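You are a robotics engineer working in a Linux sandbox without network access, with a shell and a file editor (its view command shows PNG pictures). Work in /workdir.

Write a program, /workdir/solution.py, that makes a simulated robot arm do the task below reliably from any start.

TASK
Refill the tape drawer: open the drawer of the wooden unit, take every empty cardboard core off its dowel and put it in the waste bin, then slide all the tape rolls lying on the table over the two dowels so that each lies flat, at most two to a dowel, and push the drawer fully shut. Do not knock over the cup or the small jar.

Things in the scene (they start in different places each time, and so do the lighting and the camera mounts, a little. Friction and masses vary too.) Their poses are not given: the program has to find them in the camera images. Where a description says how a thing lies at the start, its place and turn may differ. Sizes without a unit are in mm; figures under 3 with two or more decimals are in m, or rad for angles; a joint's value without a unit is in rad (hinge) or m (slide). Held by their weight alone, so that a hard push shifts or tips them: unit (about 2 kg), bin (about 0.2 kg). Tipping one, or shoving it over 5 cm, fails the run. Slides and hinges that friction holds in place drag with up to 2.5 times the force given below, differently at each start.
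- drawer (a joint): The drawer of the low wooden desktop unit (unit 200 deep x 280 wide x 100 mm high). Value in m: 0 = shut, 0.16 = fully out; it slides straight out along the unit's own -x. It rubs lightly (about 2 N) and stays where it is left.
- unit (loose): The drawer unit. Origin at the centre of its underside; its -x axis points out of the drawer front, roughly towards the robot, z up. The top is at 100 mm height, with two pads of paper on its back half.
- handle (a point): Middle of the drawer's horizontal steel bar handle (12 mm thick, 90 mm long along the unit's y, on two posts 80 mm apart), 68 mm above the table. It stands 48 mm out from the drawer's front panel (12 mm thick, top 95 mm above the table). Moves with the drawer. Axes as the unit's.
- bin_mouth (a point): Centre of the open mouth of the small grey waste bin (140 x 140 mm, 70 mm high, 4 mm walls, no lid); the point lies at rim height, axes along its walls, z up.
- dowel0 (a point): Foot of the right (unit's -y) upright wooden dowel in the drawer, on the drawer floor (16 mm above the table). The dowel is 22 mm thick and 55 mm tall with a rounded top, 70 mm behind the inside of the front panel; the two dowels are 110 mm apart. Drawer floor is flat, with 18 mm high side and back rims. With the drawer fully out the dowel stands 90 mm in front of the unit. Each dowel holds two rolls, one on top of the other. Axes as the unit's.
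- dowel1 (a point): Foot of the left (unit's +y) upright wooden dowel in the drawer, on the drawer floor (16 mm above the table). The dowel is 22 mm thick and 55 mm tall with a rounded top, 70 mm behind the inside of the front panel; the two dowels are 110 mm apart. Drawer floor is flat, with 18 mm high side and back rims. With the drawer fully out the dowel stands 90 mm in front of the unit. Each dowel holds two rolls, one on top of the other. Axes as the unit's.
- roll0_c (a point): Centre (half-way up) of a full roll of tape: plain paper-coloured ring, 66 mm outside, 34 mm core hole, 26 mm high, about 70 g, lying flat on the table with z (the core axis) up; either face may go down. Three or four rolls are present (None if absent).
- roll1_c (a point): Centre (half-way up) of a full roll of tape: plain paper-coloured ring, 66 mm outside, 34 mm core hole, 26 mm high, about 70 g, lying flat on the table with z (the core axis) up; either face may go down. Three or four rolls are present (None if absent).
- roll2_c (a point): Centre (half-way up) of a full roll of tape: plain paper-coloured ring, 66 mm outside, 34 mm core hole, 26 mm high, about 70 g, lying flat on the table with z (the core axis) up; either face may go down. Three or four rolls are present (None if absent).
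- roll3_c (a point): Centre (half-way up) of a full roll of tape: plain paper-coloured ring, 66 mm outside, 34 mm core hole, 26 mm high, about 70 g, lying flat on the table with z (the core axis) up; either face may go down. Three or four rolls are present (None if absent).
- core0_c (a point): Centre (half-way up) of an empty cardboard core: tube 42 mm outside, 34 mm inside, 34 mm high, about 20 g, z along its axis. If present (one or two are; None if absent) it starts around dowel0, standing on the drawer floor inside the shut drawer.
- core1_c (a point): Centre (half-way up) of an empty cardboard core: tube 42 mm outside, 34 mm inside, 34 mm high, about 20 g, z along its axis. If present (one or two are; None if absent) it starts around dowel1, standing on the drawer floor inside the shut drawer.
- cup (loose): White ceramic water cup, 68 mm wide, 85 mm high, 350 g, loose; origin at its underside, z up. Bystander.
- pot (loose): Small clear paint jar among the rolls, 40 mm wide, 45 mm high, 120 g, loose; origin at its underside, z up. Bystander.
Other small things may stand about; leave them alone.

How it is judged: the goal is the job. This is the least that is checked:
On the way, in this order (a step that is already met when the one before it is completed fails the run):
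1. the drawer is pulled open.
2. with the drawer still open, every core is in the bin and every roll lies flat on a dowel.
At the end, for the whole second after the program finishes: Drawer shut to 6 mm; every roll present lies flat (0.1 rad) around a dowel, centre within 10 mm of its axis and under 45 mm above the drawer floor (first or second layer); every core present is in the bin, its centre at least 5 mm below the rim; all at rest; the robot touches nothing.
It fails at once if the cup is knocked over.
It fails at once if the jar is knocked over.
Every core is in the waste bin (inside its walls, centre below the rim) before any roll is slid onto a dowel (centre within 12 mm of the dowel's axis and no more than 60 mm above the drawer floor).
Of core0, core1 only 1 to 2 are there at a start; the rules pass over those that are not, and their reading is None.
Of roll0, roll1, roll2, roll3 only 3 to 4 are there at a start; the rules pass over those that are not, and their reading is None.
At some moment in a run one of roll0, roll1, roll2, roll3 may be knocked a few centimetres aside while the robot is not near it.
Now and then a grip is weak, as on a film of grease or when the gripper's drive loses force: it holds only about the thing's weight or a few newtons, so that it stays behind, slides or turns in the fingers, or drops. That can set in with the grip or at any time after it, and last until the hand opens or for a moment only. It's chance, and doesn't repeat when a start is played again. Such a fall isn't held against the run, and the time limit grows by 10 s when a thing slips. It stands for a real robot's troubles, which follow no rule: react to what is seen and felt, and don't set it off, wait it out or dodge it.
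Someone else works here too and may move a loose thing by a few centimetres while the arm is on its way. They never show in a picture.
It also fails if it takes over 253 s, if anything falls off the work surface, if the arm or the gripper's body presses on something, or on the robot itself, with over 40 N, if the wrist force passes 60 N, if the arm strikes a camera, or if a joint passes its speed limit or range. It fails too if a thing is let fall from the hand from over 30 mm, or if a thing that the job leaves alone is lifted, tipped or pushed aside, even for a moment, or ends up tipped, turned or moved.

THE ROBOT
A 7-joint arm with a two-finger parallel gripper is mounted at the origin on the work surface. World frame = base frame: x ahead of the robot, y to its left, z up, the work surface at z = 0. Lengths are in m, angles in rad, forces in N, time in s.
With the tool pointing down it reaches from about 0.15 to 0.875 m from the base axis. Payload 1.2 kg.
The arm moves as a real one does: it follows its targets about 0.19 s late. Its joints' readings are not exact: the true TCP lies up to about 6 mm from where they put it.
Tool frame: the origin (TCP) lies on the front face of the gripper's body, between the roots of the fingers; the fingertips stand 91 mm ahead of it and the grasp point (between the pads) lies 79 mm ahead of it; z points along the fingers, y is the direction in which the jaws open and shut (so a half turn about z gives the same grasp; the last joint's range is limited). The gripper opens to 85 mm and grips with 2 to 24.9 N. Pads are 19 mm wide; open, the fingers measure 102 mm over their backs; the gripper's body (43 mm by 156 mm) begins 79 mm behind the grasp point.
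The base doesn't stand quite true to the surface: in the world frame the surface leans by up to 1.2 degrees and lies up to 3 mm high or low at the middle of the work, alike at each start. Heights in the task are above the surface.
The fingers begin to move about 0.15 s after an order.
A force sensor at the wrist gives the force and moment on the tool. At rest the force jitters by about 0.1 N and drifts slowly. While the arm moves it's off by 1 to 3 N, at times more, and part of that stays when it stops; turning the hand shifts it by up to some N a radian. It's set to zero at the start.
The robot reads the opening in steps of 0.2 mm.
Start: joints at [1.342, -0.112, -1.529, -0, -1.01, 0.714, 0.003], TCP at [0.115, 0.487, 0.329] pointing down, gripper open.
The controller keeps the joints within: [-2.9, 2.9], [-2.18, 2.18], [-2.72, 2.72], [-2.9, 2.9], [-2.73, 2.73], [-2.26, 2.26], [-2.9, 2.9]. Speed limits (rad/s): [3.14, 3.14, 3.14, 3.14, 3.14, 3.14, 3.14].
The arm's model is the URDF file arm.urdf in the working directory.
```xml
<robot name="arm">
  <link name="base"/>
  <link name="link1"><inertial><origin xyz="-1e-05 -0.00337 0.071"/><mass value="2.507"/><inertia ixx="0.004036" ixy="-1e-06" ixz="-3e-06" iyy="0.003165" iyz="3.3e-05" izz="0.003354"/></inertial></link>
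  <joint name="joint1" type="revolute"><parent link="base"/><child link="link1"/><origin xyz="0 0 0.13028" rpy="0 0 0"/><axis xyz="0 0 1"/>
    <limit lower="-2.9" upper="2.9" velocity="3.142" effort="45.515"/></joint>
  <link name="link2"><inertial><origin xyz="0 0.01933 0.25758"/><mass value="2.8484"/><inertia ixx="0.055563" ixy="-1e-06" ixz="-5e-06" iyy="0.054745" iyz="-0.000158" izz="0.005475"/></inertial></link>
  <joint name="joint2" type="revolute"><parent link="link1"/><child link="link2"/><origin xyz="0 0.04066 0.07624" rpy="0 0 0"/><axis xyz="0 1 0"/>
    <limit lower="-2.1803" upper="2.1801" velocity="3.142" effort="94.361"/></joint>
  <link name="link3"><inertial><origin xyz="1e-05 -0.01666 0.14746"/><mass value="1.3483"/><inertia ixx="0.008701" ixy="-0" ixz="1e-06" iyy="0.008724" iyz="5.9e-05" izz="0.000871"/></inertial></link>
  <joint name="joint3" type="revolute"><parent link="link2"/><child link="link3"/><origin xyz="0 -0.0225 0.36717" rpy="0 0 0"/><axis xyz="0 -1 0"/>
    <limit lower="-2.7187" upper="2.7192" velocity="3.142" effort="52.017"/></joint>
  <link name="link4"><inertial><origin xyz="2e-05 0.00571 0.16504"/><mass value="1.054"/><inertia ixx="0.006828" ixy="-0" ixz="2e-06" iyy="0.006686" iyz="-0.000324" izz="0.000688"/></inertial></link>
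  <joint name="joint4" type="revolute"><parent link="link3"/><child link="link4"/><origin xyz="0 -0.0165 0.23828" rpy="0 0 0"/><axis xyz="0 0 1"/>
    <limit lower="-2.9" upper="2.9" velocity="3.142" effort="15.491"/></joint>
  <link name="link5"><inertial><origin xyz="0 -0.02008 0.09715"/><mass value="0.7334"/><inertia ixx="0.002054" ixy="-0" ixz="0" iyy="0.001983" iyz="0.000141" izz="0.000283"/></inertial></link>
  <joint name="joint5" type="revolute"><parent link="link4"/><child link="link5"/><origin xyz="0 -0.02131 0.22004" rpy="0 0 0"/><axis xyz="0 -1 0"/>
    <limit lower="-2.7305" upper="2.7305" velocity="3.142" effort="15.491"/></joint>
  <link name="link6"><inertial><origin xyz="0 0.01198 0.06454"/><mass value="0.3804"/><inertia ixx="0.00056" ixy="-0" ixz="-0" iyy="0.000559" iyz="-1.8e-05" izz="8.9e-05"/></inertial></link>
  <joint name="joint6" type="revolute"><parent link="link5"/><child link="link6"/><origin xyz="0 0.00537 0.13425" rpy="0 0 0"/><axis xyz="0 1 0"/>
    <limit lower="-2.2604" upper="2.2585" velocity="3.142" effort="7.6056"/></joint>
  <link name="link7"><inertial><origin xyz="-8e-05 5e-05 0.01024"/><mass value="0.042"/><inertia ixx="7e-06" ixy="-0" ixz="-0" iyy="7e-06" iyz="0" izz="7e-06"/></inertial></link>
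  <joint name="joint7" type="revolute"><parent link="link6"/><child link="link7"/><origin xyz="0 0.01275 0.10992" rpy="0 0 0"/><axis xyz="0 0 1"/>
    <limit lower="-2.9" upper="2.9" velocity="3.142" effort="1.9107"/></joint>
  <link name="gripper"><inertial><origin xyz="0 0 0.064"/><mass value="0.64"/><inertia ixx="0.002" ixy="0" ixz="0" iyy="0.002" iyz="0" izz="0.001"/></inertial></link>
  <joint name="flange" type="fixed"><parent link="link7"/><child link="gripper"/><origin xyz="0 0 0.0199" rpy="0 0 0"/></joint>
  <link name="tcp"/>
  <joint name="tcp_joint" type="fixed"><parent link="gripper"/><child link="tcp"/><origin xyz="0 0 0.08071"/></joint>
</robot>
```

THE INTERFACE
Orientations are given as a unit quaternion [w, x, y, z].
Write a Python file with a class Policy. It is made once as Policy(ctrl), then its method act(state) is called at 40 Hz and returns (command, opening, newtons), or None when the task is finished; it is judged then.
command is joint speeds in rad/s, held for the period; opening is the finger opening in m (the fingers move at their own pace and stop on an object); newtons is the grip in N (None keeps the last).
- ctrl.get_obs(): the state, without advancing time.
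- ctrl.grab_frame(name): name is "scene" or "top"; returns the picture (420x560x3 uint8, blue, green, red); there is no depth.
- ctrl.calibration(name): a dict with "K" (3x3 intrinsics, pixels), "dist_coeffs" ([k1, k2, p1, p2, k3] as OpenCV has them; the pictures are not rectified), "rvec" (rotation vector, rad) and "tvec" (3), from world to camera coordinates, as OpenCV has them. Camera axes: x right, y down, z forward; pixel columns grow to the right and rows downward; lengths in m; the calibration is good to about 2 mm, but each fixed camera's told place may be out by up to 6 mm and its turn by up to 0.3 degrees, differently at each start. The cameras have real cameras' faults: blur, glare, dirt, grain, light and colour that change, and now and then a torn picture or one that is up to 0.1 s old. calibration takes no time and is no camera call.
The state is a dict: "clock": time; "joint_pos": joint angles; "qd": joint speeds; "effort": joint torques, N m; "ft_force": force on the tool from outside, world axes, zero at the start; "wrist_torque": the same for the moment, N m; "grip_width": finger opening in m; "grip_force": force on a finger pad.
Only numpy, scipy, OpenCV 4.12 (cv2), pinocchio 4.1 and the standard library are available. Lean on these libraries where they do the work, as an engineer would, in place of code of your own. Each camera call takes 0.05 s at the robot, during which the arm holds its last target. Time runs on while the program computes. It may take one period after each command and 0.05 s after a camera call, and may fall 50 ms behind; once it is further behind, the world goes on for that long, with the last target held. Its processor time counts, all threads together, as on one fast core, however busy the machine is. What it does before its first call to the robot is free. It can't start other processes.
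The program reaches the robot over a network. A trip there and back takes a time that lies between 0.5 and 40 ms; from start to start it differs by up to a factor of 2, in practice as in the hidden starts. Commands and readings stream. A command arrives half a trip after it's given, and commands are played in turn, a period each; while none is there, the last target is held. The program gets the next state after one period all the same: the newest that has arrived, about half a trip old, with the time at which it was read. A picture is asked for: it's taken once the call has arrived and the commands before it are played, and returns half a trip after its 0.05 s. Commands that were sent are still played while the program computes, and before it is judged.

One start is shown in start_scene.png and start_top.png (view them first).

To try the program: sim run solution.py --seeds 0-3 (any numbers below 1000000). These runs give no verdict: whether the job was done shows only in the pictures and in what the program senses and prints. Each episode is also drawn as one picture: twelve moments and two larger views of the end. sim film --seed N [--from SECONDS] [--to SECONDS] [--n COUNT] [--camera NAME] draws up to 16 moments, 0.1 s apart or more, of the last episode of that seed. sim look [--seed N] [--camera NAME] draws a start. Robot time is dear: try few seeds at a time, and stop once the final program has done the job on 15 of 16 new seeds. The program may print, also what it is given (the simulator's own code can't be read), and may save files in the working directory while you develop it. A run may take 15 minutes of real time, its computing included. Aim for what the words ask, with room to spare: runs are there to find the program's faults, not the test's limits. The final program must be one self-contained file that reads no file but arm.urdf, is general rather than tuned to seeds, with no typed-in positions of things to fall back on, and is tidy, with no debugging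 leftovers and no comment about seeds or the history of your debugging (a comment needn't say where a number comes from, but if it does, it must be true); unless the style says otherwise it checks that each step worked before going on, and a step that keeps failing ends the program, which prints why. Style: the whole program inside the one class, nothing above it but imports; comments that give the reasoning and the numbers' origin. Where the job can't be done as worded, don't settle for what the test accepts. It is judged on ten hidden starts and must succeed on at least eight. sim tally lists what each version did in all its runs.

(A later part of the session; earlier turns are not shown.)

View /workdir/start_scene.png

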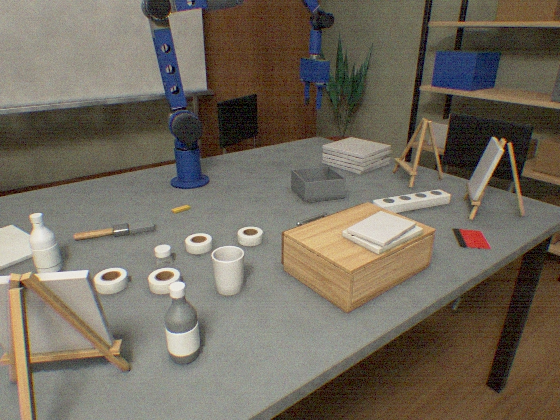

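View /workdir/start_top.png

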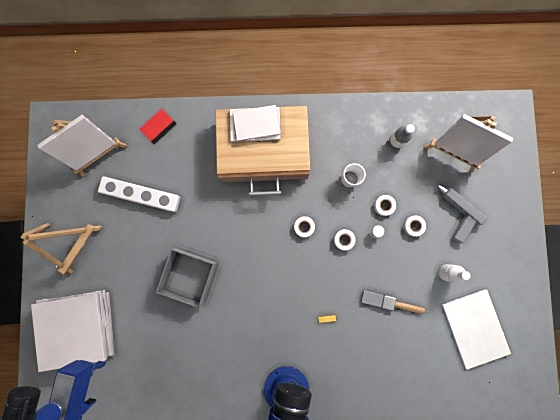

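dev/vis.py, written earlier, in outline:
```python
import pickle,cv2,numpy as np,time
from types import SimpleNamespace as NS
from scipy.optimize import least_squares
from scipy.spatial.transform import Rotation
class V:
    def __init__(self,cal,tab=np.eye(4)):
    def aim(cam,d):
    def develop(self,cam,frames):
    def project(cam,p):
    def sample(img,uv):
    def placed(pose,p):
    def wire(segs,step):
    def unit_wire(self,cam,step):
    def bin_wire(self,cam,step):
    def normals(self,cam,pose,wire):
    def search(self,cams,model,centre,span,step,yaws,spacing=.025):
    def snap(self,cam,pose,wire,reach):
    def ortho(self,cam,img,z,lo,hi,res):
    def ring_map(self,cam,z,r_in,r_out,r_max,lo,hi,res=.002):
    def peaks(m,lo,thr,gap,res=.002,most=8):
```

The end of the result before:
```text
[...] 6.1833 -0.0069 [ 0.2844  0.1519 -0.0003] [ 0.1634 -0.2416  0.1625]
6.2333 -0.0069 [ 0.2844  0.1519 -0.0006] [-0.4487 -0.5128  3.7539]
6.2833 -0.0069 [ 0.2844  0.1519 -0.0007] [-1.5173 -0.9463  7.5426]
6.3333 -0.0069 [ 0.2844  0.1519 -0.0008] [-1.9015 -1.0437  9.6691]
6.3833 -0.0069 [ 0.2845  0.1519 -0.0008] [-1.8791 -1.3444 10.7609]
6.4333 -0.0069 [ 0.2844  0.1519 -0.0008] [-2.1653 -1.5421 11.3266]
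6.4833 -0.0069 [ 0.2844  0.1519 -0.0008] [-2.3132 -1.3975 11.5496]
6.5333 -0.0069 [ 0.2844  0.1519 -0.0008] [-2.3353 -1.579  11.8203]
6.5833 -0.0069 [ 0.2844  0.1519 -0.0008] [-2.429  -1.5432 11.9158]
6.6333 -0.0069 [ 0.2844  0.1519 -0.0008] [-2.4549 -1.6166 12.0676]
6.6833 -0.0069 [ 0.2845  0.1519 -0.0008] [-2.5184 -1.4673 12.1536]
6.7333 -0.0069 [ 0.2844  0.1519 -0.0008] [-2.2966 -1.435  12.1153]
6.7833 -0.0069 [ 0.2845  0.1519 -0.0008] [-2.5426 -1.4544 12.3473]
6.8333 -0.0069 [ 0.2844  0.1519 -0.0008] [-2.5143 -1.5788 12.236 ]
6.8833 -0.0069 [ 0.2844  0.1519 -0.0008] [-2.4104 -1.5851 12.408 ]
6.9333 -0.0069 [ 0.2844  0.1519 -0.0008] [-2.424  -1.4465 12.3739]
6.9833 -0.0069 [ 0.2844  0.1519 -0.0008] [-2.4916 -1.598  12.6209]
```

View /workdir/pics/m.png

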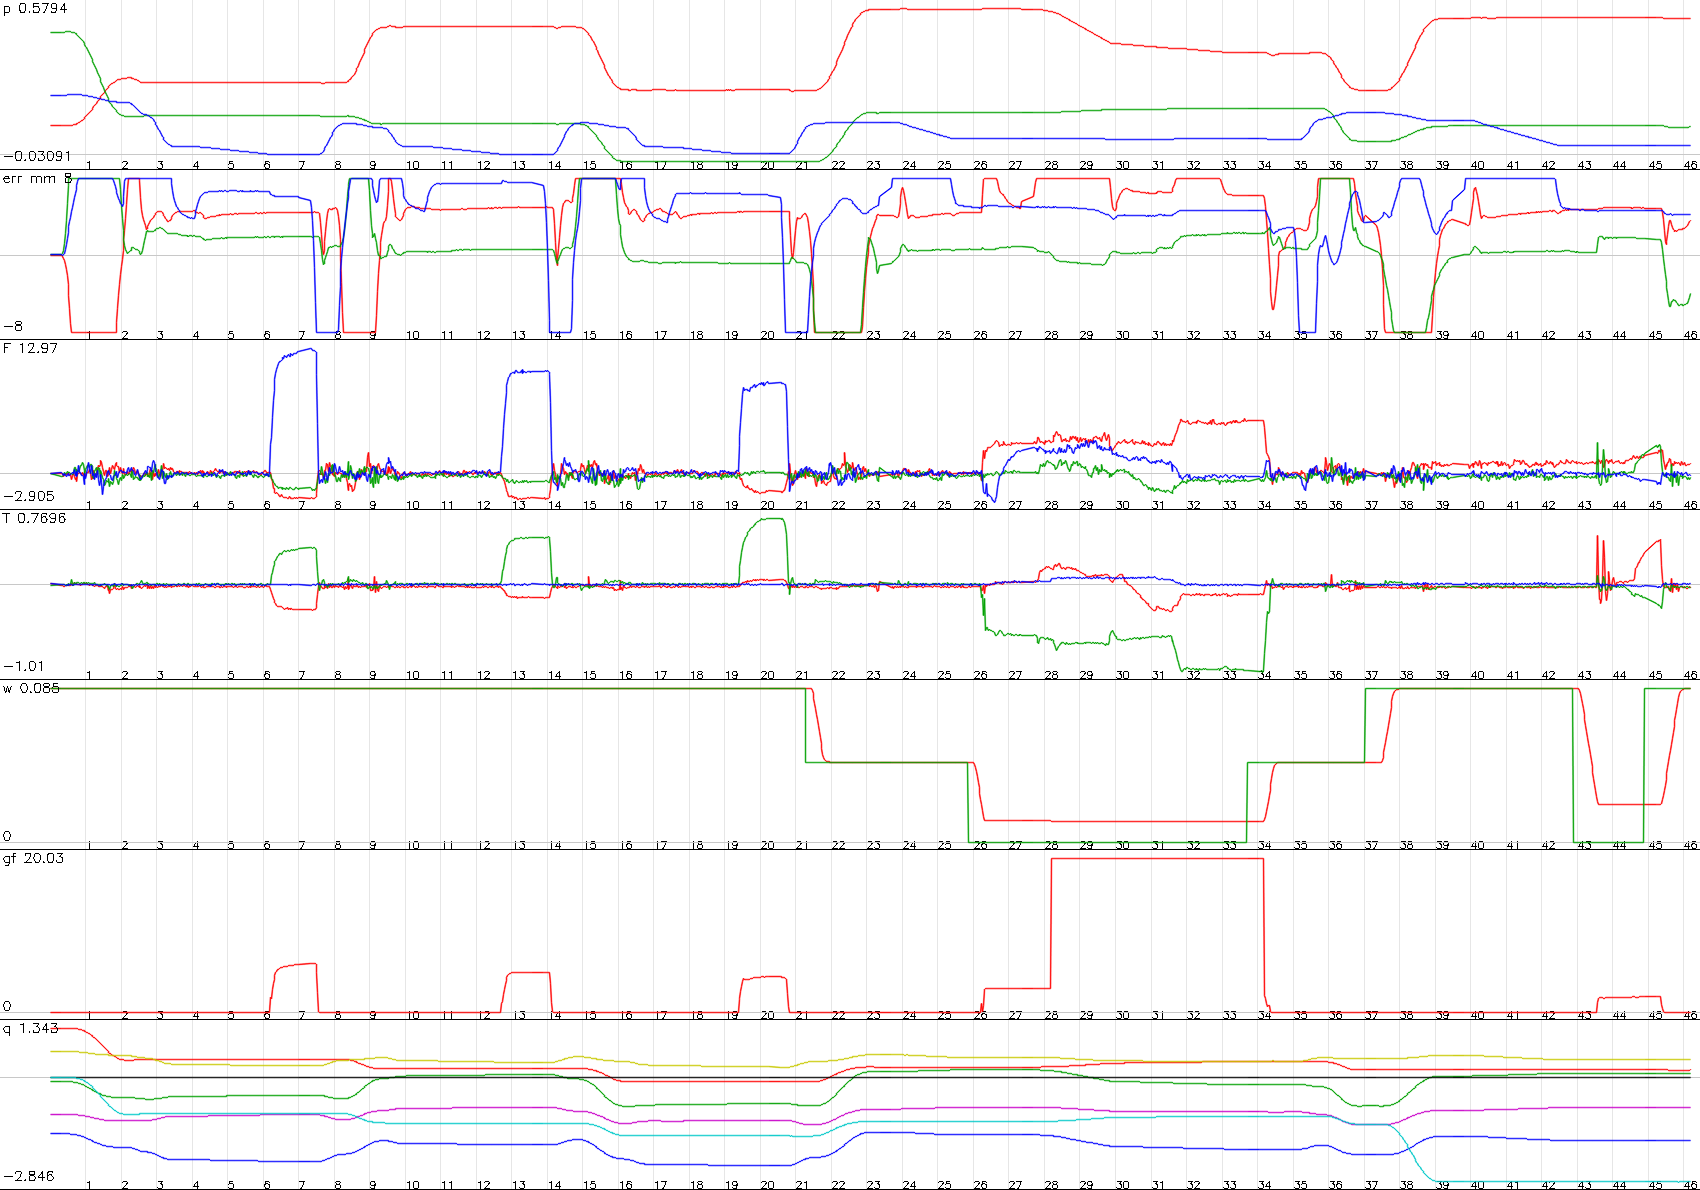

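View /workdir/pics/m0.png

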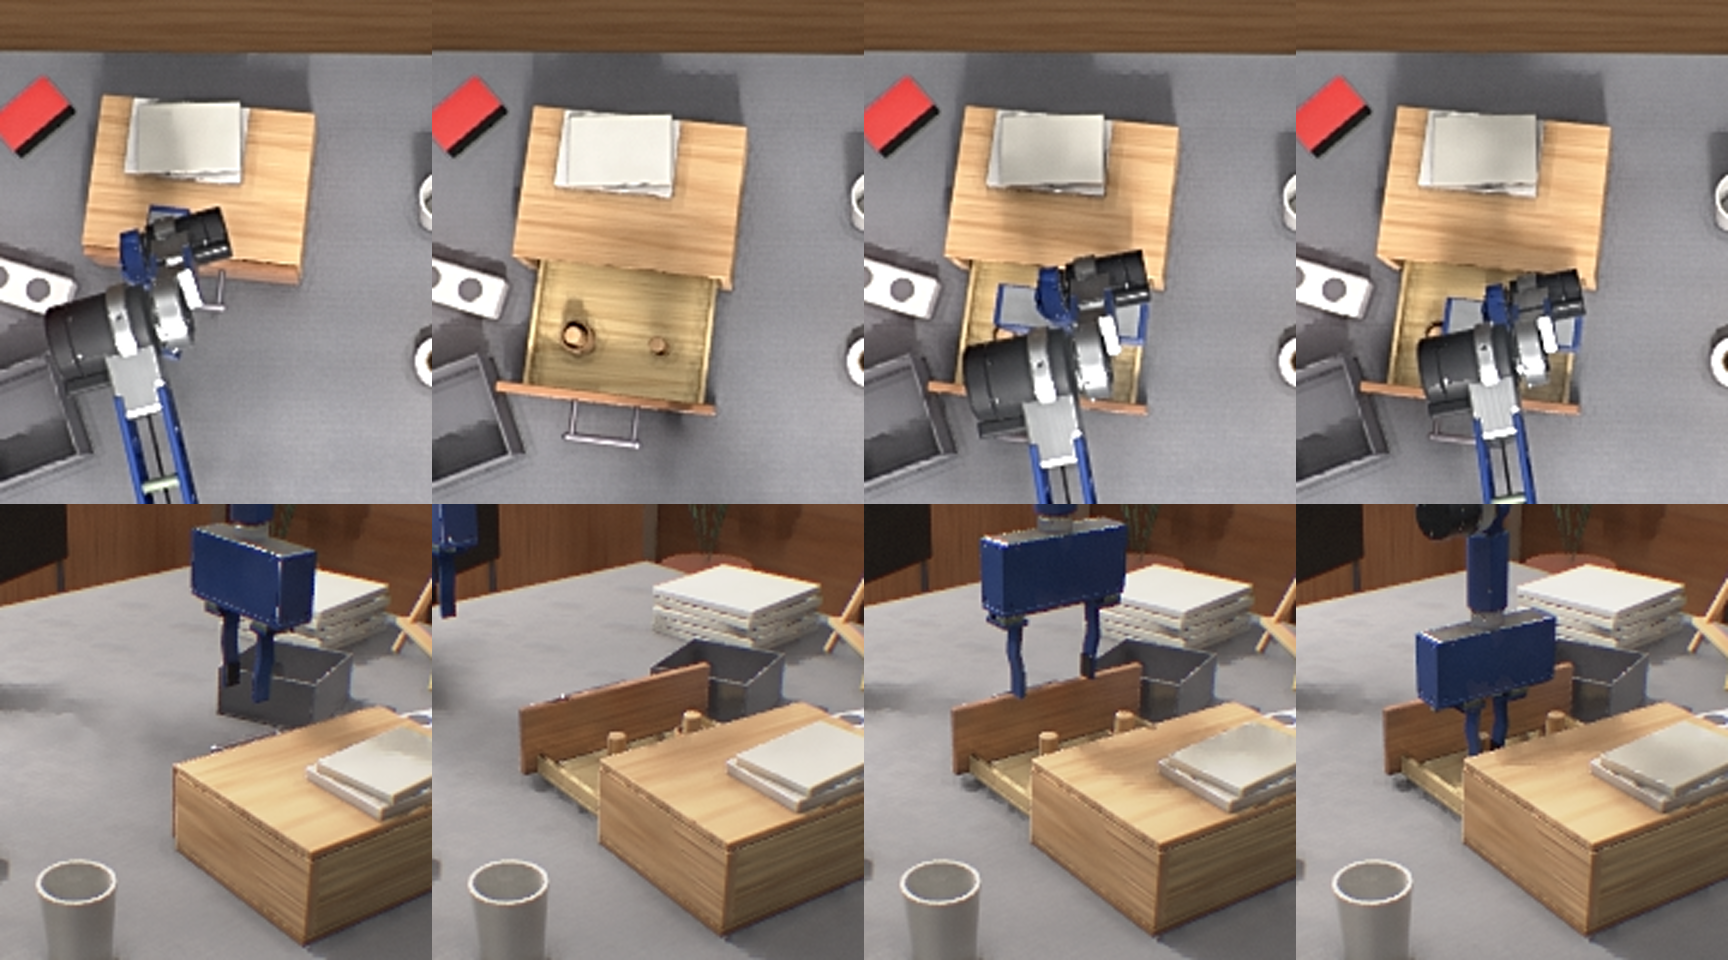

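```bash
cd /workdir; cat > dev/v2.py <<'E'
from vis import *
np.set_printoptions(precision=3,suppress=True,linewidth=200)
lo,hi=np.array([.15,-.6]),np.array([.95,.1])
allr=[];ims=[];tops=[]
for i in range(24):
    v=load(i); U=[]
    for c in v.cams:
        p,s=v.search([c],v.unit_wire,np.array([.68,.05,0]) if not U else U[0],(.18,.25) if not U else .03,.01,np.arange(-.36,.37,.06) if not U else np.array([0.]))
        p,s=v.search([c],v.unit_wire,p,.012,.002,np.arange(-.05,.051,.01),.012); U.append(p)
    pk=[v.peaks(v.ring_map(c,.026,.017,.033,r,lo,hi),lo,.5,.04) for c,r in zip(v.cams,(.038,.033))]
    pairs=[(a,b) for a,sa in pk[0] for b,sb in pk[1] if sa>.6 and sb>.86 and np.linalg.norm(a-b)<.03]
    def fine(c,p):
        l=p-.04; m=v.ring_map(c,.026,.017,.033,.030,l,l+.08,.001); m[:32]=m[-32:]=m[:,:32]=m[:,-32:]=-1
        return v.peaks(m,l,-1,.01,.001,1)[0][0]
    pairs=[[fine(c,p) for c,p in zip(v.cams,pr)] for pr in pairs]
    px=[np.array([v.project(c,np.r_[p[k],.026]) for p in pairs]) for k,c in enumerate(v.cams)]
    W=[v.unit_wire(c,.015) for c in v.cams]; S=[v.snap(c,u,w,2) for c,u,w in zip(v.cams,U,W)]
    def res(x):
        r=[x[:12]/np.tile([.0035]*3+[.003]*3,2)]
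        for k,c in enumerate(v.cams):
            v.aim(c,x[6*k:6*k+6]); uv,n,ok=S[k]
            r.append((((v.project(c,v.placed(x[12:15],W[k][0]))-uv)*n).sum(1)*ok)/1.0)
            r.append(((v.project(c,np.c_[x[15:].reshape(-1,2),np.full(len(pairs),.026)])-px[k])/.35).ravel())
        return np.concatenate(r)
    t0=time.process_time()
    o=least_squares(res,np.r_[np.zeros(12),U[0],np.ravel([p[0] for p in pairs])],loss='soft_l1',x_scale=.003); res(o.x)
    e=[((v.project(c,np.c_[o.x[15:].reshape(-1,2),np.full(len(pairs),.026)])-px[k])).std() for k,c in enumerate(v.cams)]
    eu=[np.median(abs(((v.project(c,v.placed(o.x[12:15],W[k][0]))-S[k][0])*S[k][1]).sum(1))) for k,c in enumerate(v.cams)]
    print(i,(o.x[:12]*1000).round(1),np.round(e,2),np.round(eu,2),'%.2f'%(time.process_time()-t0))
    def both(*a): return sum(v.ring_map(c,*a,lo,hi) for c in v.cams)/2
    f=lambda m,n=3:' '.join('%s%.2f'%(a,b) for a,b in v.peaks(m,lo,0,.04,most=n))
    print('    cup',f(both(.085,.029,.035,.04),2),' jar',f(both(.045,-1,.02,.028),2))
    zs=np.arange(.12,.2,.005); M=np.array([both(z,-1,.013,.02) for z in zs]) if i<6 else None
    if i<6: print('    cap',[(a,round(b,2),zs[M[:,round((a[0]-lo[0])/.002),round((a[1]-lo[1])/.002)].argmax()].round(3)) for a,b in v.peaks(M.max(0),lo,0,.04,most=4)])
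    if i==4:
        cv2.imwrite('pics/m.png',np.hstack([cv2.resize(v.cams[1].img[130:420,0:300],None,fx=3.5,fy=3.5,interpolation=2),cv2.resize(v.cams[0].img[70:360,300:500],None,fx=3.5,fy=3.5,interpolation=2)]).clip(0,255).astype('uint8'))
E
python3 dev/v2.py
```

```text
0 [-2.2  0.5  3.2  1.   0.3 -0.2  2.2 -0.5 -1.4  3.9 -2.2  5.2] [0.04 0.07] [0.08 0.23] 0.04
    cup [ 0.719 -0.131]0.66 [ 0.612 -0.342]0.29  jar [ 0.602 -0.316]0.92 [ 0.762 -0.516]0.50
    cap [(array([ 0.81, -0.42]), 0.89, np.float64(0.14)), (array([ 0.396, -0.463]), 0.78, np.float64(0.14)), (array([ 0.756, -0.369]), 0.73, np.float64(0.16)), (array([ 0.501, -0.472]), 0.63, np.float64(0.19))]
1 [ 1.5 -2.8  1.  -2.3 -1.8 -0.7 -1.5  2.8  3.4 -1.  -1.1  4.1] [0.06 0.06] [0.09 0.35] 0.08
    cup [ 0.682 -0.241]0.68 [ 0.44  -0.356]0.25  jar [ 0.516 -0.131]0.91 [ 0.426 -0.599]0.54
    cap [(array([ 0.787, -0.347]), 0.87, np.float64(0.14)), (array([ 0.34, -0.49]), 0.79, np.float64(0.14)), (array([ 0.647, -0.206]), 0.74, np.float64(0.125)), (array([ 0.687, -0.23 ]), 0.74, np.float64(0.15))]
2 [-3.5  1.1  0.1  1.9  1.6 -1.   3.5 -1.1  4.2  0.6 -0.6  2.6] [0.07 0.06] [0.1  0.26] 0.04
    cup [ 0.645 -0.166]0.68 [ 0.734 -0.451]0.25  jar [ 0.526 -0.344]0.92 [ 0.478 -0.535]0.53
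    cap [(array([ 0.846, -0.375]), 0.91, np.float64(0.14)), (array([ 0.359, -0.49 ]), 0.81, np.float64(0.14)), (array([ 0.746, -0.402]), 0.66, np.float64(0.185)), (array([ 0.476, -0.499]), 0.6, np.float64(0.19))]
3 [-2.1  2.   0.7  0.6  2.8 -0.7  2.1 -2.   5.2 -1.7 -0.5  6.4] [0.06 0.06] [0.15 0.22] 0.03
    cup [ 0.731 -0.177]0.67 [ 0.798 -0.572]0.30  jar [ 0.627 -0.179]0.88 [ 0.384 -0.542]0.51
    cap [(array([ 0.785, -0.383]), 0.86, np.float64(0.14)), (array([ 0.386, -0.498]), 0.78, np.float64(0.14)), (array([ 0.489, -0.503]), 0.62, np.float64(0.185)), (array([ 0.855, -0.406]), 0.56, np.float64(0.195))]
4 [-0.1  0.6  6.5 -1.   1.4  0.5  0.1 -0.6 -1.   1.1 -1.9  4.6] [0.08 0.06] [0.21 0.2 ] 0.03
    cup [ 0.713 -0.163]0.71 [ 0.374 -0.192]0.27  jar [ 0.446 -0.333]0.91 [ 0.757 -0.516]0.49
    cap [(array([ 0.865, -0.381]), 0.84, np.float64(0.14)), (array([ 0.32 , -0.498]), 0.77, np.float64(0.14)), (array([ 0.404, -0.497]), 0.57, np.float64(0.175)), (array([0.802, 0.095]), 0.56, np.float64(0.135))]
5 [-0.1  0.3  4.5 -1.1  0.9  0.7  0.1 -0.3  1.5 -0.8 -3.2  6.8] [0.02 0.03] [0.13 0.29] 0.03
    cup [ 0.643 -0.251]0.60 [ 0.726 -0.154]0.25  jar [ 0.601 -0.346]0.89 [ 0.48  -0.536]0.52
    cap [(array([ 0.822, -0.42 ]), 0.85, np.float64(0.14)), (array([ 0.366, -0.492]), 0.76, np.float64(0.14)), (array([ 0.503, -0.502]), 0.66, np.float64(0.2)), (array([ 0.424, -0.496]), 0.63, np.float64(0.165))]
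6 [ 0.2  0.6  1.2 -0.9  1.7 -1.  -0.2 -0.6  0.7 -0.7  0.1  4.4] [0.06 0.07] [0.17 0.35] 0.04
    cup [ 0.696 -0.092]0.75 [ 0.588 -0.2  ]0.25  jar [ 0.446 -0.127]0.91 [ 0.325 -0.27 ]0.52
7 [-1.3  1.4  3.7 -0.2  2.2 -3.1  1.3 -1.4  1.6  0.8  1.1  9. ] [0.26 0.17] [0.09 0.36] 0.06
    cup [ 0.66  -0.219]0.64 [ 0.834 -0.366]0.29  jar [ 0.617 -0.338]0.89 [ 0.384 -0.434]0.53
8 [ 0.8  0.4  0.  -1.7  2.2 -1.4 -0.8 -0.4  5.4 -1.9  0.5  5.9] [0.23 0.19] [0.15 0.42] 0.06
    cup [ 0.742 -0.102]0.72 [ 0.66  -0.242]0.25  jar [ 0.48  -0.279]0.85 [ 0.832 -0.599]0.57
9 [-3.   0.5 -0.8  1.8  0.7  0.5  3.  -0.5  0.8  1.5 -2.8  1.9] [0.09 0.1 ] [0.12 0.44] 0.07
    cup [ 0.69  -0.053]0.61 [ 0.406 -0.316]0.27  jar [ 0.404 -0.299]0.76 [ 0.764 -0.512]0.48
10 [-0.5  2.9  5.  -0.2  1.9  1.1  0.5 -2.9  2.4 -0.4 -0.6  1.2] [0.05 0.07] [0.07 0.37] 0.04
    cup [ 0.679 -0.163]0.69 [ 0.73  -0.198]0.28  jar [ 0.405 -0.252]0.92 [ 0.151 -0.476]0.58
Traceback (most recent call last):
  File "/workdir/dev/v2.py", line 26, in <module>
    o=least_squares(res,np.r_[np.zeros(12),U[0],np.ravel([p[0] for p in pairs])],loss='soft_l1',x_scale=.003); res(o.x)
  File "/workdir/dev/v2.py", line 23, in res
    r.append(((v.project(c,np.c_[x[15:].reshape(-1,2),np.full(len(pairs),.026)])-px[k])/.35).ravel())
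               ~~~~~~~~~~~~~~~~~~~~~~~~~~~~~~~~~~~~~~~~~~~~~~~~~~~~~~~~~~~~~~~~~^~~~~~
ValueError: operands could not be broadcast together with shapes (0,2) (0,)
```

```bash
cd /workdir; python3 - <<'E'
s=open('dev/v2.py').read()
s=s.replace("for p in pairs]) for k","for p in pairs]).reshape(-1,2) for k")
s=s[:s.index("    print(i,(o.x")]+'''
    print(i,end=' ')
    def both(*a): return sum(v.ring_map(c,*a,lo,hi) for c in v.cams)/2
    f=lambda m,n=3:' '.join('%.2f'%(b) for a,b in v.peaks(m,lo,0,.04,most=n))
    print('    cup',f(both(.085,.029,.035,.04),2),' jar',f(both(.045,-1,.02,.028),2),'cap',f(both(.14,-1,.013,.02),4))
    L,H=np.array([.12,-.62]),np.array([.92,.6])
    M=[v.ring_map(c,.026,.017,.033,r,L,H) for c,r in zip(v.cams,(.038,.033))]
    out=[]
    for p,s in v.peaks(np.maximum(M[0],M[1]-.15),L,.5,.045,most=12):
        ij=tuple(((p-L)/.002).round().astype(int)); wm=[]
        a=np.linspace(0,6.28,24,endpoint=False)
        for c in v.cams:
            g=[v.sample(c.img,v.project(c,np.c_[p[0]+r*np.cos(a),p[1]+r*np.sin(a),a*0+.026])[None])[0].mean(0) for r in (.012,.025)]
            wm.append(np.log(g[0][2]/g[0][0]/g[1][2]*g[1][0]))
        out.append('(%.2f %.2f| %.2f %.2f| %.2f %.2f)'%(*p,M[0][ij],M[1][ij],*wm))
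    print('      ',' '.join(out))
'''
open('dev/v3.py','w').write(s)
E
python3 dev/v3.py 2>&1 | grep -v -i warn
```

```text
  ret = _var(a, axis=axis, dtype=dtype, out=out, ddof=ddof,
  arrmean = um.true_divide(arrmean, div, out=arrmean,
  ret = ret.dtype.type(ret / rcount)
0     cup 0.66 0.29  jar 0.92 0.50 cap 0.89 0.78 0.53 0.50
       (0.41 -0.18| 0.89 0.94| 0.44 0.75) (0.57 -0.03| 0.88 0.93| 0.36 0.48) (0.48 -0.28| 0.85 0.93| 0.50 0.64) (0.61 -0.20| 0.84 0.93| 0.61 0.74) (0.65 0.55| 0.51 -0.07| -0.04 0.02)
1     cup 0.68 0.25  jar 0.91 0.54 cap 0.87 0.79 0.50 0.48
       (0.46 -0.28| 0.86 0.93| 0.16 0.51) (0.40 -0.41| 0.85 0.92| 0.26 0.50) (0.71 -0.06| 0.84 0.94| 0.37 0.42) (0.57 -0.36| 0.77 0.94| 0.32 0.69) (0.63 0.57| -0.17 0.69| 0.02 0.01)
2     cup 0.68 0.25  jar 0.92 0.53 cap 0.91 0.81 0.51 0.50
       (0.55 -0.16| 0.92 0.64| 0.77 0.23) (0.46 -0.10| 0.90 0.94| 0.64 0.73) (0.60 -0.27| 0.87 0.93| 0.68 0.72) (0.34 -0.35| 0.83 0.93| 0.60 0.71) (0.59 0.39| -0.16 0.81| 0.01 0.09) (0.60 0.45| -0.17 0.79| -0.00 0.09) (0.62 0.51| -0.15 0.78| -0.00 0.07) (0.63 0.57| -0.10 0.77| 0.00 0.09) (0.56 -0.39| -0.14 0.74| 0.00 0.00)
3     cup 0.67 0.30  jar 0.88 0.51 cap 0.86 0.78 0.49 0.46
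       (0.54 -0.24| 0.87 0.93| 0.55 0.68) (0.52 -0.15| 0.87 0.93| 0.82 0.72) (0.44 -0.37| 0.81 0.92| 0.54 0.69) (0.62 0.50| -0.17 0.77| -0.02 0.06) (0.63 0.56| -0.08 0.77| -0.01 0.04) (0.60 0.45| -0.16 0.76| -0.02 0.06) (0.59 0.39| -0.13 0.66| -0.02 0.06) (0.82 0.56| -0.04 0.66| -0.04 0.01)
4     cup 0.71 0.27  jar 0.91 0.49 cap 0.84 0.77 0.45 0.44
       (0.51 -0.16| 0.87 0.95| 0.58 0.59) (0.37 -0.26| 0.84 0.95| 0.38 0.67) (0.59 -0.24| 0.83 0.95| 0.55 0.74) (0.52 -0.34| -0.04 0.81| -0.00 0.04) (0.61 0.50| -0.16 0.80| -0.01 0.04) (0.64 0.55| 0.60 -0.02| -0.04 0.02) (0.60 0.38| 0.56 -0.03| -0.02 -0.01) (0.61 0.44| 0.54 0.11| -0.03 0.07)
5     cup 0.60 0.25  jar 0.89 0.52 cap 0.85 0.76 0.58 0.57
       (0.61 -0.06| 0.85 0.95| 0.07 0.90) (0.43 -0.28| 0.82 0.94| 0.09 0.77) (0.53 -0.19| 0.81 0.59| 0.10 0.26) (0.63 0.56| -0.15 0.67| 0.03 0.06) (0.64 -0.39| -0.05 0.66| 0.00 0.00)
6     cup 0.75 0.25  jar 0.91 0.52 cap 0.87 0.77 0.54 0.48
       (0.54 -0.20| 0.87 0.94| 0.33 0.43) (0.36 -0.23| 0.86 0.94| 0.26 0.55) (0.65 -0.19| 0.86 0.95| 0.30 0.57) (0.60 0.44| -0.11 0.77| -0.00 0.00) (0.62 0.50| -0.11 0.74| -0.01 0.01) (0.64 0.55| 0.58 0.07| -0.09 -0.00) (0.59 0.38| 0.53 0.18| -0.07 0.09)
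7     cup 0.64 0.29  jar 0.89 0.53 cap 0.89 0.78 0.50 0.44
       (0.56 -0.09| 0.89 0.92| 0.51 0.45) (0.54 -0.21| 0.87 0.82| 0.41 0.38) (0.42 -0.25| 0.86 0.92| 0.54 0.47) (0.48 -0.38| 0.83 0.89| 0.64 0.51) (0.63 0.57| -0.13 0.76| 0.00 0.01) (0.62 0.51| -0.14 0.76| 0.00 -0.01) (0.60 0.45| -0.16 0.76| 0.01 -0.01) (0.62 -0.37| 0.08 0.69| 0.00 -0.02) (0.60 0.38| 0.53 0.20| 0.01 0.12)
8     cup 0.72 0.25  jar 0.85 0.57 cap 0.76 0.68 0.48 0.47
       (0.48 -0.03| 0.88 0.92| 0.49 0.62) (0.51 -0.20| 0.86 0.94| 0.57 0.70) (0.59 -0.39| 0.82 0.94| 0.70 0.77) (0.54 -0.27| 0.05 0.79| 0.00 0.02) (0.61 0.44| -0.07 0.77| -0.01 -0.00) (0.62 0.50| -0.08 0.77| -0.01 0.02) (0.64 0.56| 0.12 0.73| -0.02 0.01) (0.48 -0.27| -0.24 0.69| 0.03 0.08)
9     cup 0.61 0.27  jar 0.76 0.48 cap 0.76 0.70 0.56 0.52
       (0.51 -0.26| 0.73 0.95| 0.30 0.93) (0.62 -0.14| 0.71 0.95| 0.27 0.92) (0.57 -0.37| 0.71 0.94| 0.38 0.97) (0.46 -0.35| 0.09 0.82| -0.01 0.02) (0.69 -0.05| 0.52 0.05| 0.03 0.00)
10     cup 0.69 0.28  jar 0.92 0.58 cap 0.90 0.75 0.56 0.47
       (0.48 -0.22| 0.88 0.93| 0.24 0.65) (0.59 -0.19| 0.87 0.92| 0.29 0.73) (0.56 -0.30| 0.84 0.92| 0.35 0.67) (0.47 -0.29| 0.08 0.72| -0.00 0.01) (0.62 0.50| 0.05 0.68| -0.00 0.05) (0.61 0.45| 0.00 0.66| 0.00 0.03)
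11     cup 0.53 0.24  jar 0.60 0.50 cap 0.58 0.48 0.45 0.44
       (0.40 -0.21| 0.38 0.94| -0.03 0.79) (0.48 -0.31| 0.48 0.94| 0.03 0.88) (0.64 -0.12| 0.71 0.39| 0.16 0.14) (0.61 0.50| -0.16 0.75| 0.00 0.01) (0.60 0.44| -0.17 0.75| 0.00 -0.00) (0.63 0.56| -0.08 0.72| -0.00 0.01) (0.12 0.60| 0.00 0.70| 0.02 0.00) (0.58 0.38| -0.18 0.70| 0.00 -0.07) (0.56 -0.17| -0.10 0.70| 0.01 0.00)
12     cup 0.58 0.30  jar 0.90 0.51 cap 0.81 0.78 0.53 0.51
       (0.57 -0.25| 0.85 0.70| 0.50 0.26) (0.34 -0.39| 0.84 0.91| 0.57 0.42) (0.54 -0.38| 0.81 0.92| 0.65 0.47) (0.59 0.39| -0.09 0.81| -0.01 0.01) (0.62 0.50| -0.02 0.78| -0.01 0.03) (0.61 0.44| 0.01 0.77| -0.01 0.01) (0.51 -0.17| 0.03 0.76| -0.00 -0.03) (0.64 0.56| 0.07 0.76| -0.01 0.02) (0.42 -0.51| 0.18 0.68| 0.01 0.05)
13     cup 0.74 0.23  jar 0.90 0.48 cap 0.87 0.83 0.52 0.51
       (0.50 -0.14| 0.88 0.94| 0.07 0.74) (0.49 -0.04| 0.88 0.93| 0.07 0.69) (0.67 -0.23| 0.84 0.94| 0.24 0.78) (0.51 -0.38| 0.81 0.94| 0.26 0.68) (0.63 0.57| -0.10 0.82| 0.01 0.04) (0.62 0.51| -0.16 0.79| 0.01 0.05) (0.49 -0.32| -0.21 0.74| 0.01 0.03)
14     cup 0.55 0.30  jar 0.70 0.52 cap 0.81 0.80 0.53 0.51
       (0.42 -0.23| 0.88 0.93| 0.31 0.65) (0.69 -0.14| 0.85 0.92| 0.22 0.61) (0.57 -0.31| 0.84 0.92| 0.32 0.60) (0.35 -0.38| 0.80 0.93| 0.36 0.59) (0.63 0.57| -0.19 0.75| 0.00 0.03) (0.61 0.51| -0.13 0.71| 0.00 0.02)
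15     cup 0.66 0.29  jar 0.91 0.51 cap 0.90 0.85 0.53 0.52
       (0.45 -0.21| 0.90 0.93| 0.28 0.47) (0.60 -0.21| 0.86 0.93| 0.40 0.50) (0.56 -0.41| 0.86 0.92| 0.43 0.31) (0.60 0.45| -0.17 0.78| 0.00 0.01) (0.63 0.57| -0.19 0.77| -0.01 0.01) (0.62 0.51| -0.16 0.75| -0.00 -0.00) (0.60 0.38| 0.53 -0.26| -0.00 -0.05)
16     cup 0.66 0.27  jar 0.91 0.53 cap 0.88 0.80 0.61 0.48
       (0.58 -0.23| 0.89 0.94| 0.30 0.36) (0.49 -0.25| 0.86 0.93| 0.40 0.36) (0.48 -0.40| 0.84 0.92| 0.37 0.20) (0.58 -0.31| -0.02 0.82| -0.00 0.03) (0.62 0.50| -0.11 0.77| -0.01 0.02) (0.65 0.55| 0.60 -0.03| 0.00 0.01) (0.60 0.38| 0.56 0.25| 0.02 0.09) (0.61 0.43| 0.55 0.21| 0.04 0.06)
17     cup 0.61 0.25  jar 0.90 0.55 cap 0.89 0.82 0.57 0.51
       (0.52 -0.09| 0.88 0.93| 0.31 0.51) (0.37 -0.29| 0.85 0.93| 0.01 0.55) (0.64 -0.27| 0.84 0.95| 0.44 0.72) (0.59 -0.35| 0.82 0.95| 0.39 0.71) (0.12 0.60| 0.29 0.70| 0.00 -0.00) (0.56 -0.30| -0.10 0.66| -0.01 0.04) (0.34 -0.25| 0.06 0.66| -0.02 0.01)
18     cup 0.59 0.27  jar 0.72 0.61 cap 0.74 0.58 0.49 0.48
       (0.47 -0.10| 0.88 0.92| 0.23 0.48) (0.47 -0.26| 0.68 0.95| 0.20 0.69) (0.56 -0.44| 0.67 0.91| 0.34 0.81) (0.60 0.45| -0.12 0.75| 0.01 0.02) (0.71 -0.26| -0.05 0.74| 0.00 0.01) (0.64 0.57| -0.15 0.67| 0.01 0.02) (0.62 0.51| -0.23 0.65| 0.01 0.01)
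19     cup 0.69 0.27  jar 0.90 0.55 cap 0.87 0.85 0.52 0.49
       (0.67 -0.23| 0.86 0.94| 0.31 0.72) (0.55 -0.08| 0.86 0.44| 0.24 0.06) (0.53 -0.24| 0.86 0.93| 0.28 0.67) (0.46 -0.40| 0.80 0.94| 0.24 0.67) (0.60 0.45| -0.13 0.82| 0.00 0.03) (0.58 0.39| -0.15 0.81| 0.00 0.05) (0.62 0.51| -0.14 0.80| 0.00 0.04) (0.64 -0.30| 0.04 0.80| -0.01 0.04) (0.63 0.57| -0.15 0.79| 0.00 0.04) (0.24 -0.33| -0.25 0.74| -0.03 0.05)
20     cup 0.66 0.25  jar 0.91 0.47 cap 0.87 0.77 0.77 0.52
       (0.54 -0.16| 0.87 0.94| 0.01 0.79) (0.51 -0.35| 0.82 0.95| 0.10 0.89) (0.37 -0.38| 0.81 0.94| 0.05 0.80) (0.42 -0.12| 0.81 0.95| -0.06 0.74) (0.62 0.50| -0.07 0.78| 0.01 0.05) (0.64 0.56| 0.01 0.76| 0.00 0.03) (0.61 0.43| 0.56 0.17| -0.21 0.06) (0.69 -0.26| -0.05 0.70| 0.01 0.05) (0.73 -0.18| 0.52 0.27| -0.13 0.01) (0.59 0.38| 0.51 -0.27| -0.20 -0.03)
21     cup 0.70 0.27  jar 0.88 0.48 cap 0.87 0.80 0.47 0.44
       (0.61 -0.13| 0.90 0.90| 0.40 0.08) (0.53 -0.23| 0.88 0.90| 0.47 0.14) (0.33 -0.29| 0.85 0.90| 0.43 0.04) (0.47 -0.37| 0.84 0.89| 0.44 0.07) (0.62 0.51| 0.06 0.76| -0.01 -0.02) (0.61 0.45| -0.03 0.76| -0.01 -0.02) (0.64 0.57| -0.03 0.75| -0.01 -0.02) (0.59 0.40| -0.03 0.75| -0.01 -0.02)
22     cup 0.63 0.32  jar 0.87 0.52 cap 0.80 0.75 0.52 0.50
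       (0.49 -0.10| 0.89 0.93| 0.44 0.62) (0.53 -0.19| 0.88 0.93| 0.50 0.75) (0.48 -0.29| 0.86 0.92| 0.44 0.63) (0.64 -0.32| 0.84 0.92| 0.61 0.74) (0.64 -0.24| 0.07 0.81| -0.02 0.03) (0.63 0.56| -0.03 0.79| -0.00 0.04) (0.60 0.45| -0.12 0.79| 0.00 0.07) (0.58 0.39| -0.14 0.78| 0.00 0.08) (0.62 0.51| -0.16 0.78| -0.01 0.04) (0.73 -0.13| 0.53 0.11| 0.06 -0.00)
23     cup 0.61 0.29  jar 0.92 0.54 cap 0.91 0.79 0.49 0.47
       (0.49 -0.00| 0.90 0.91| 0.67 0.55) (0.66 -0.17| 0.90 0.90| 0.23 0.58) (0.56 -0.37| 0.87 0.91| 0.80 0.56) (0.64 0.56| -0.03 0.73| -0.03 0.01) (0.60 0.45| -0.09 0.73| -0.03 0.01) (0.62 0.51| -0.10 0.73| -0.02 0.02) (0.60 0.38| 0.51 -0.28| 0.07 -0.07)
```

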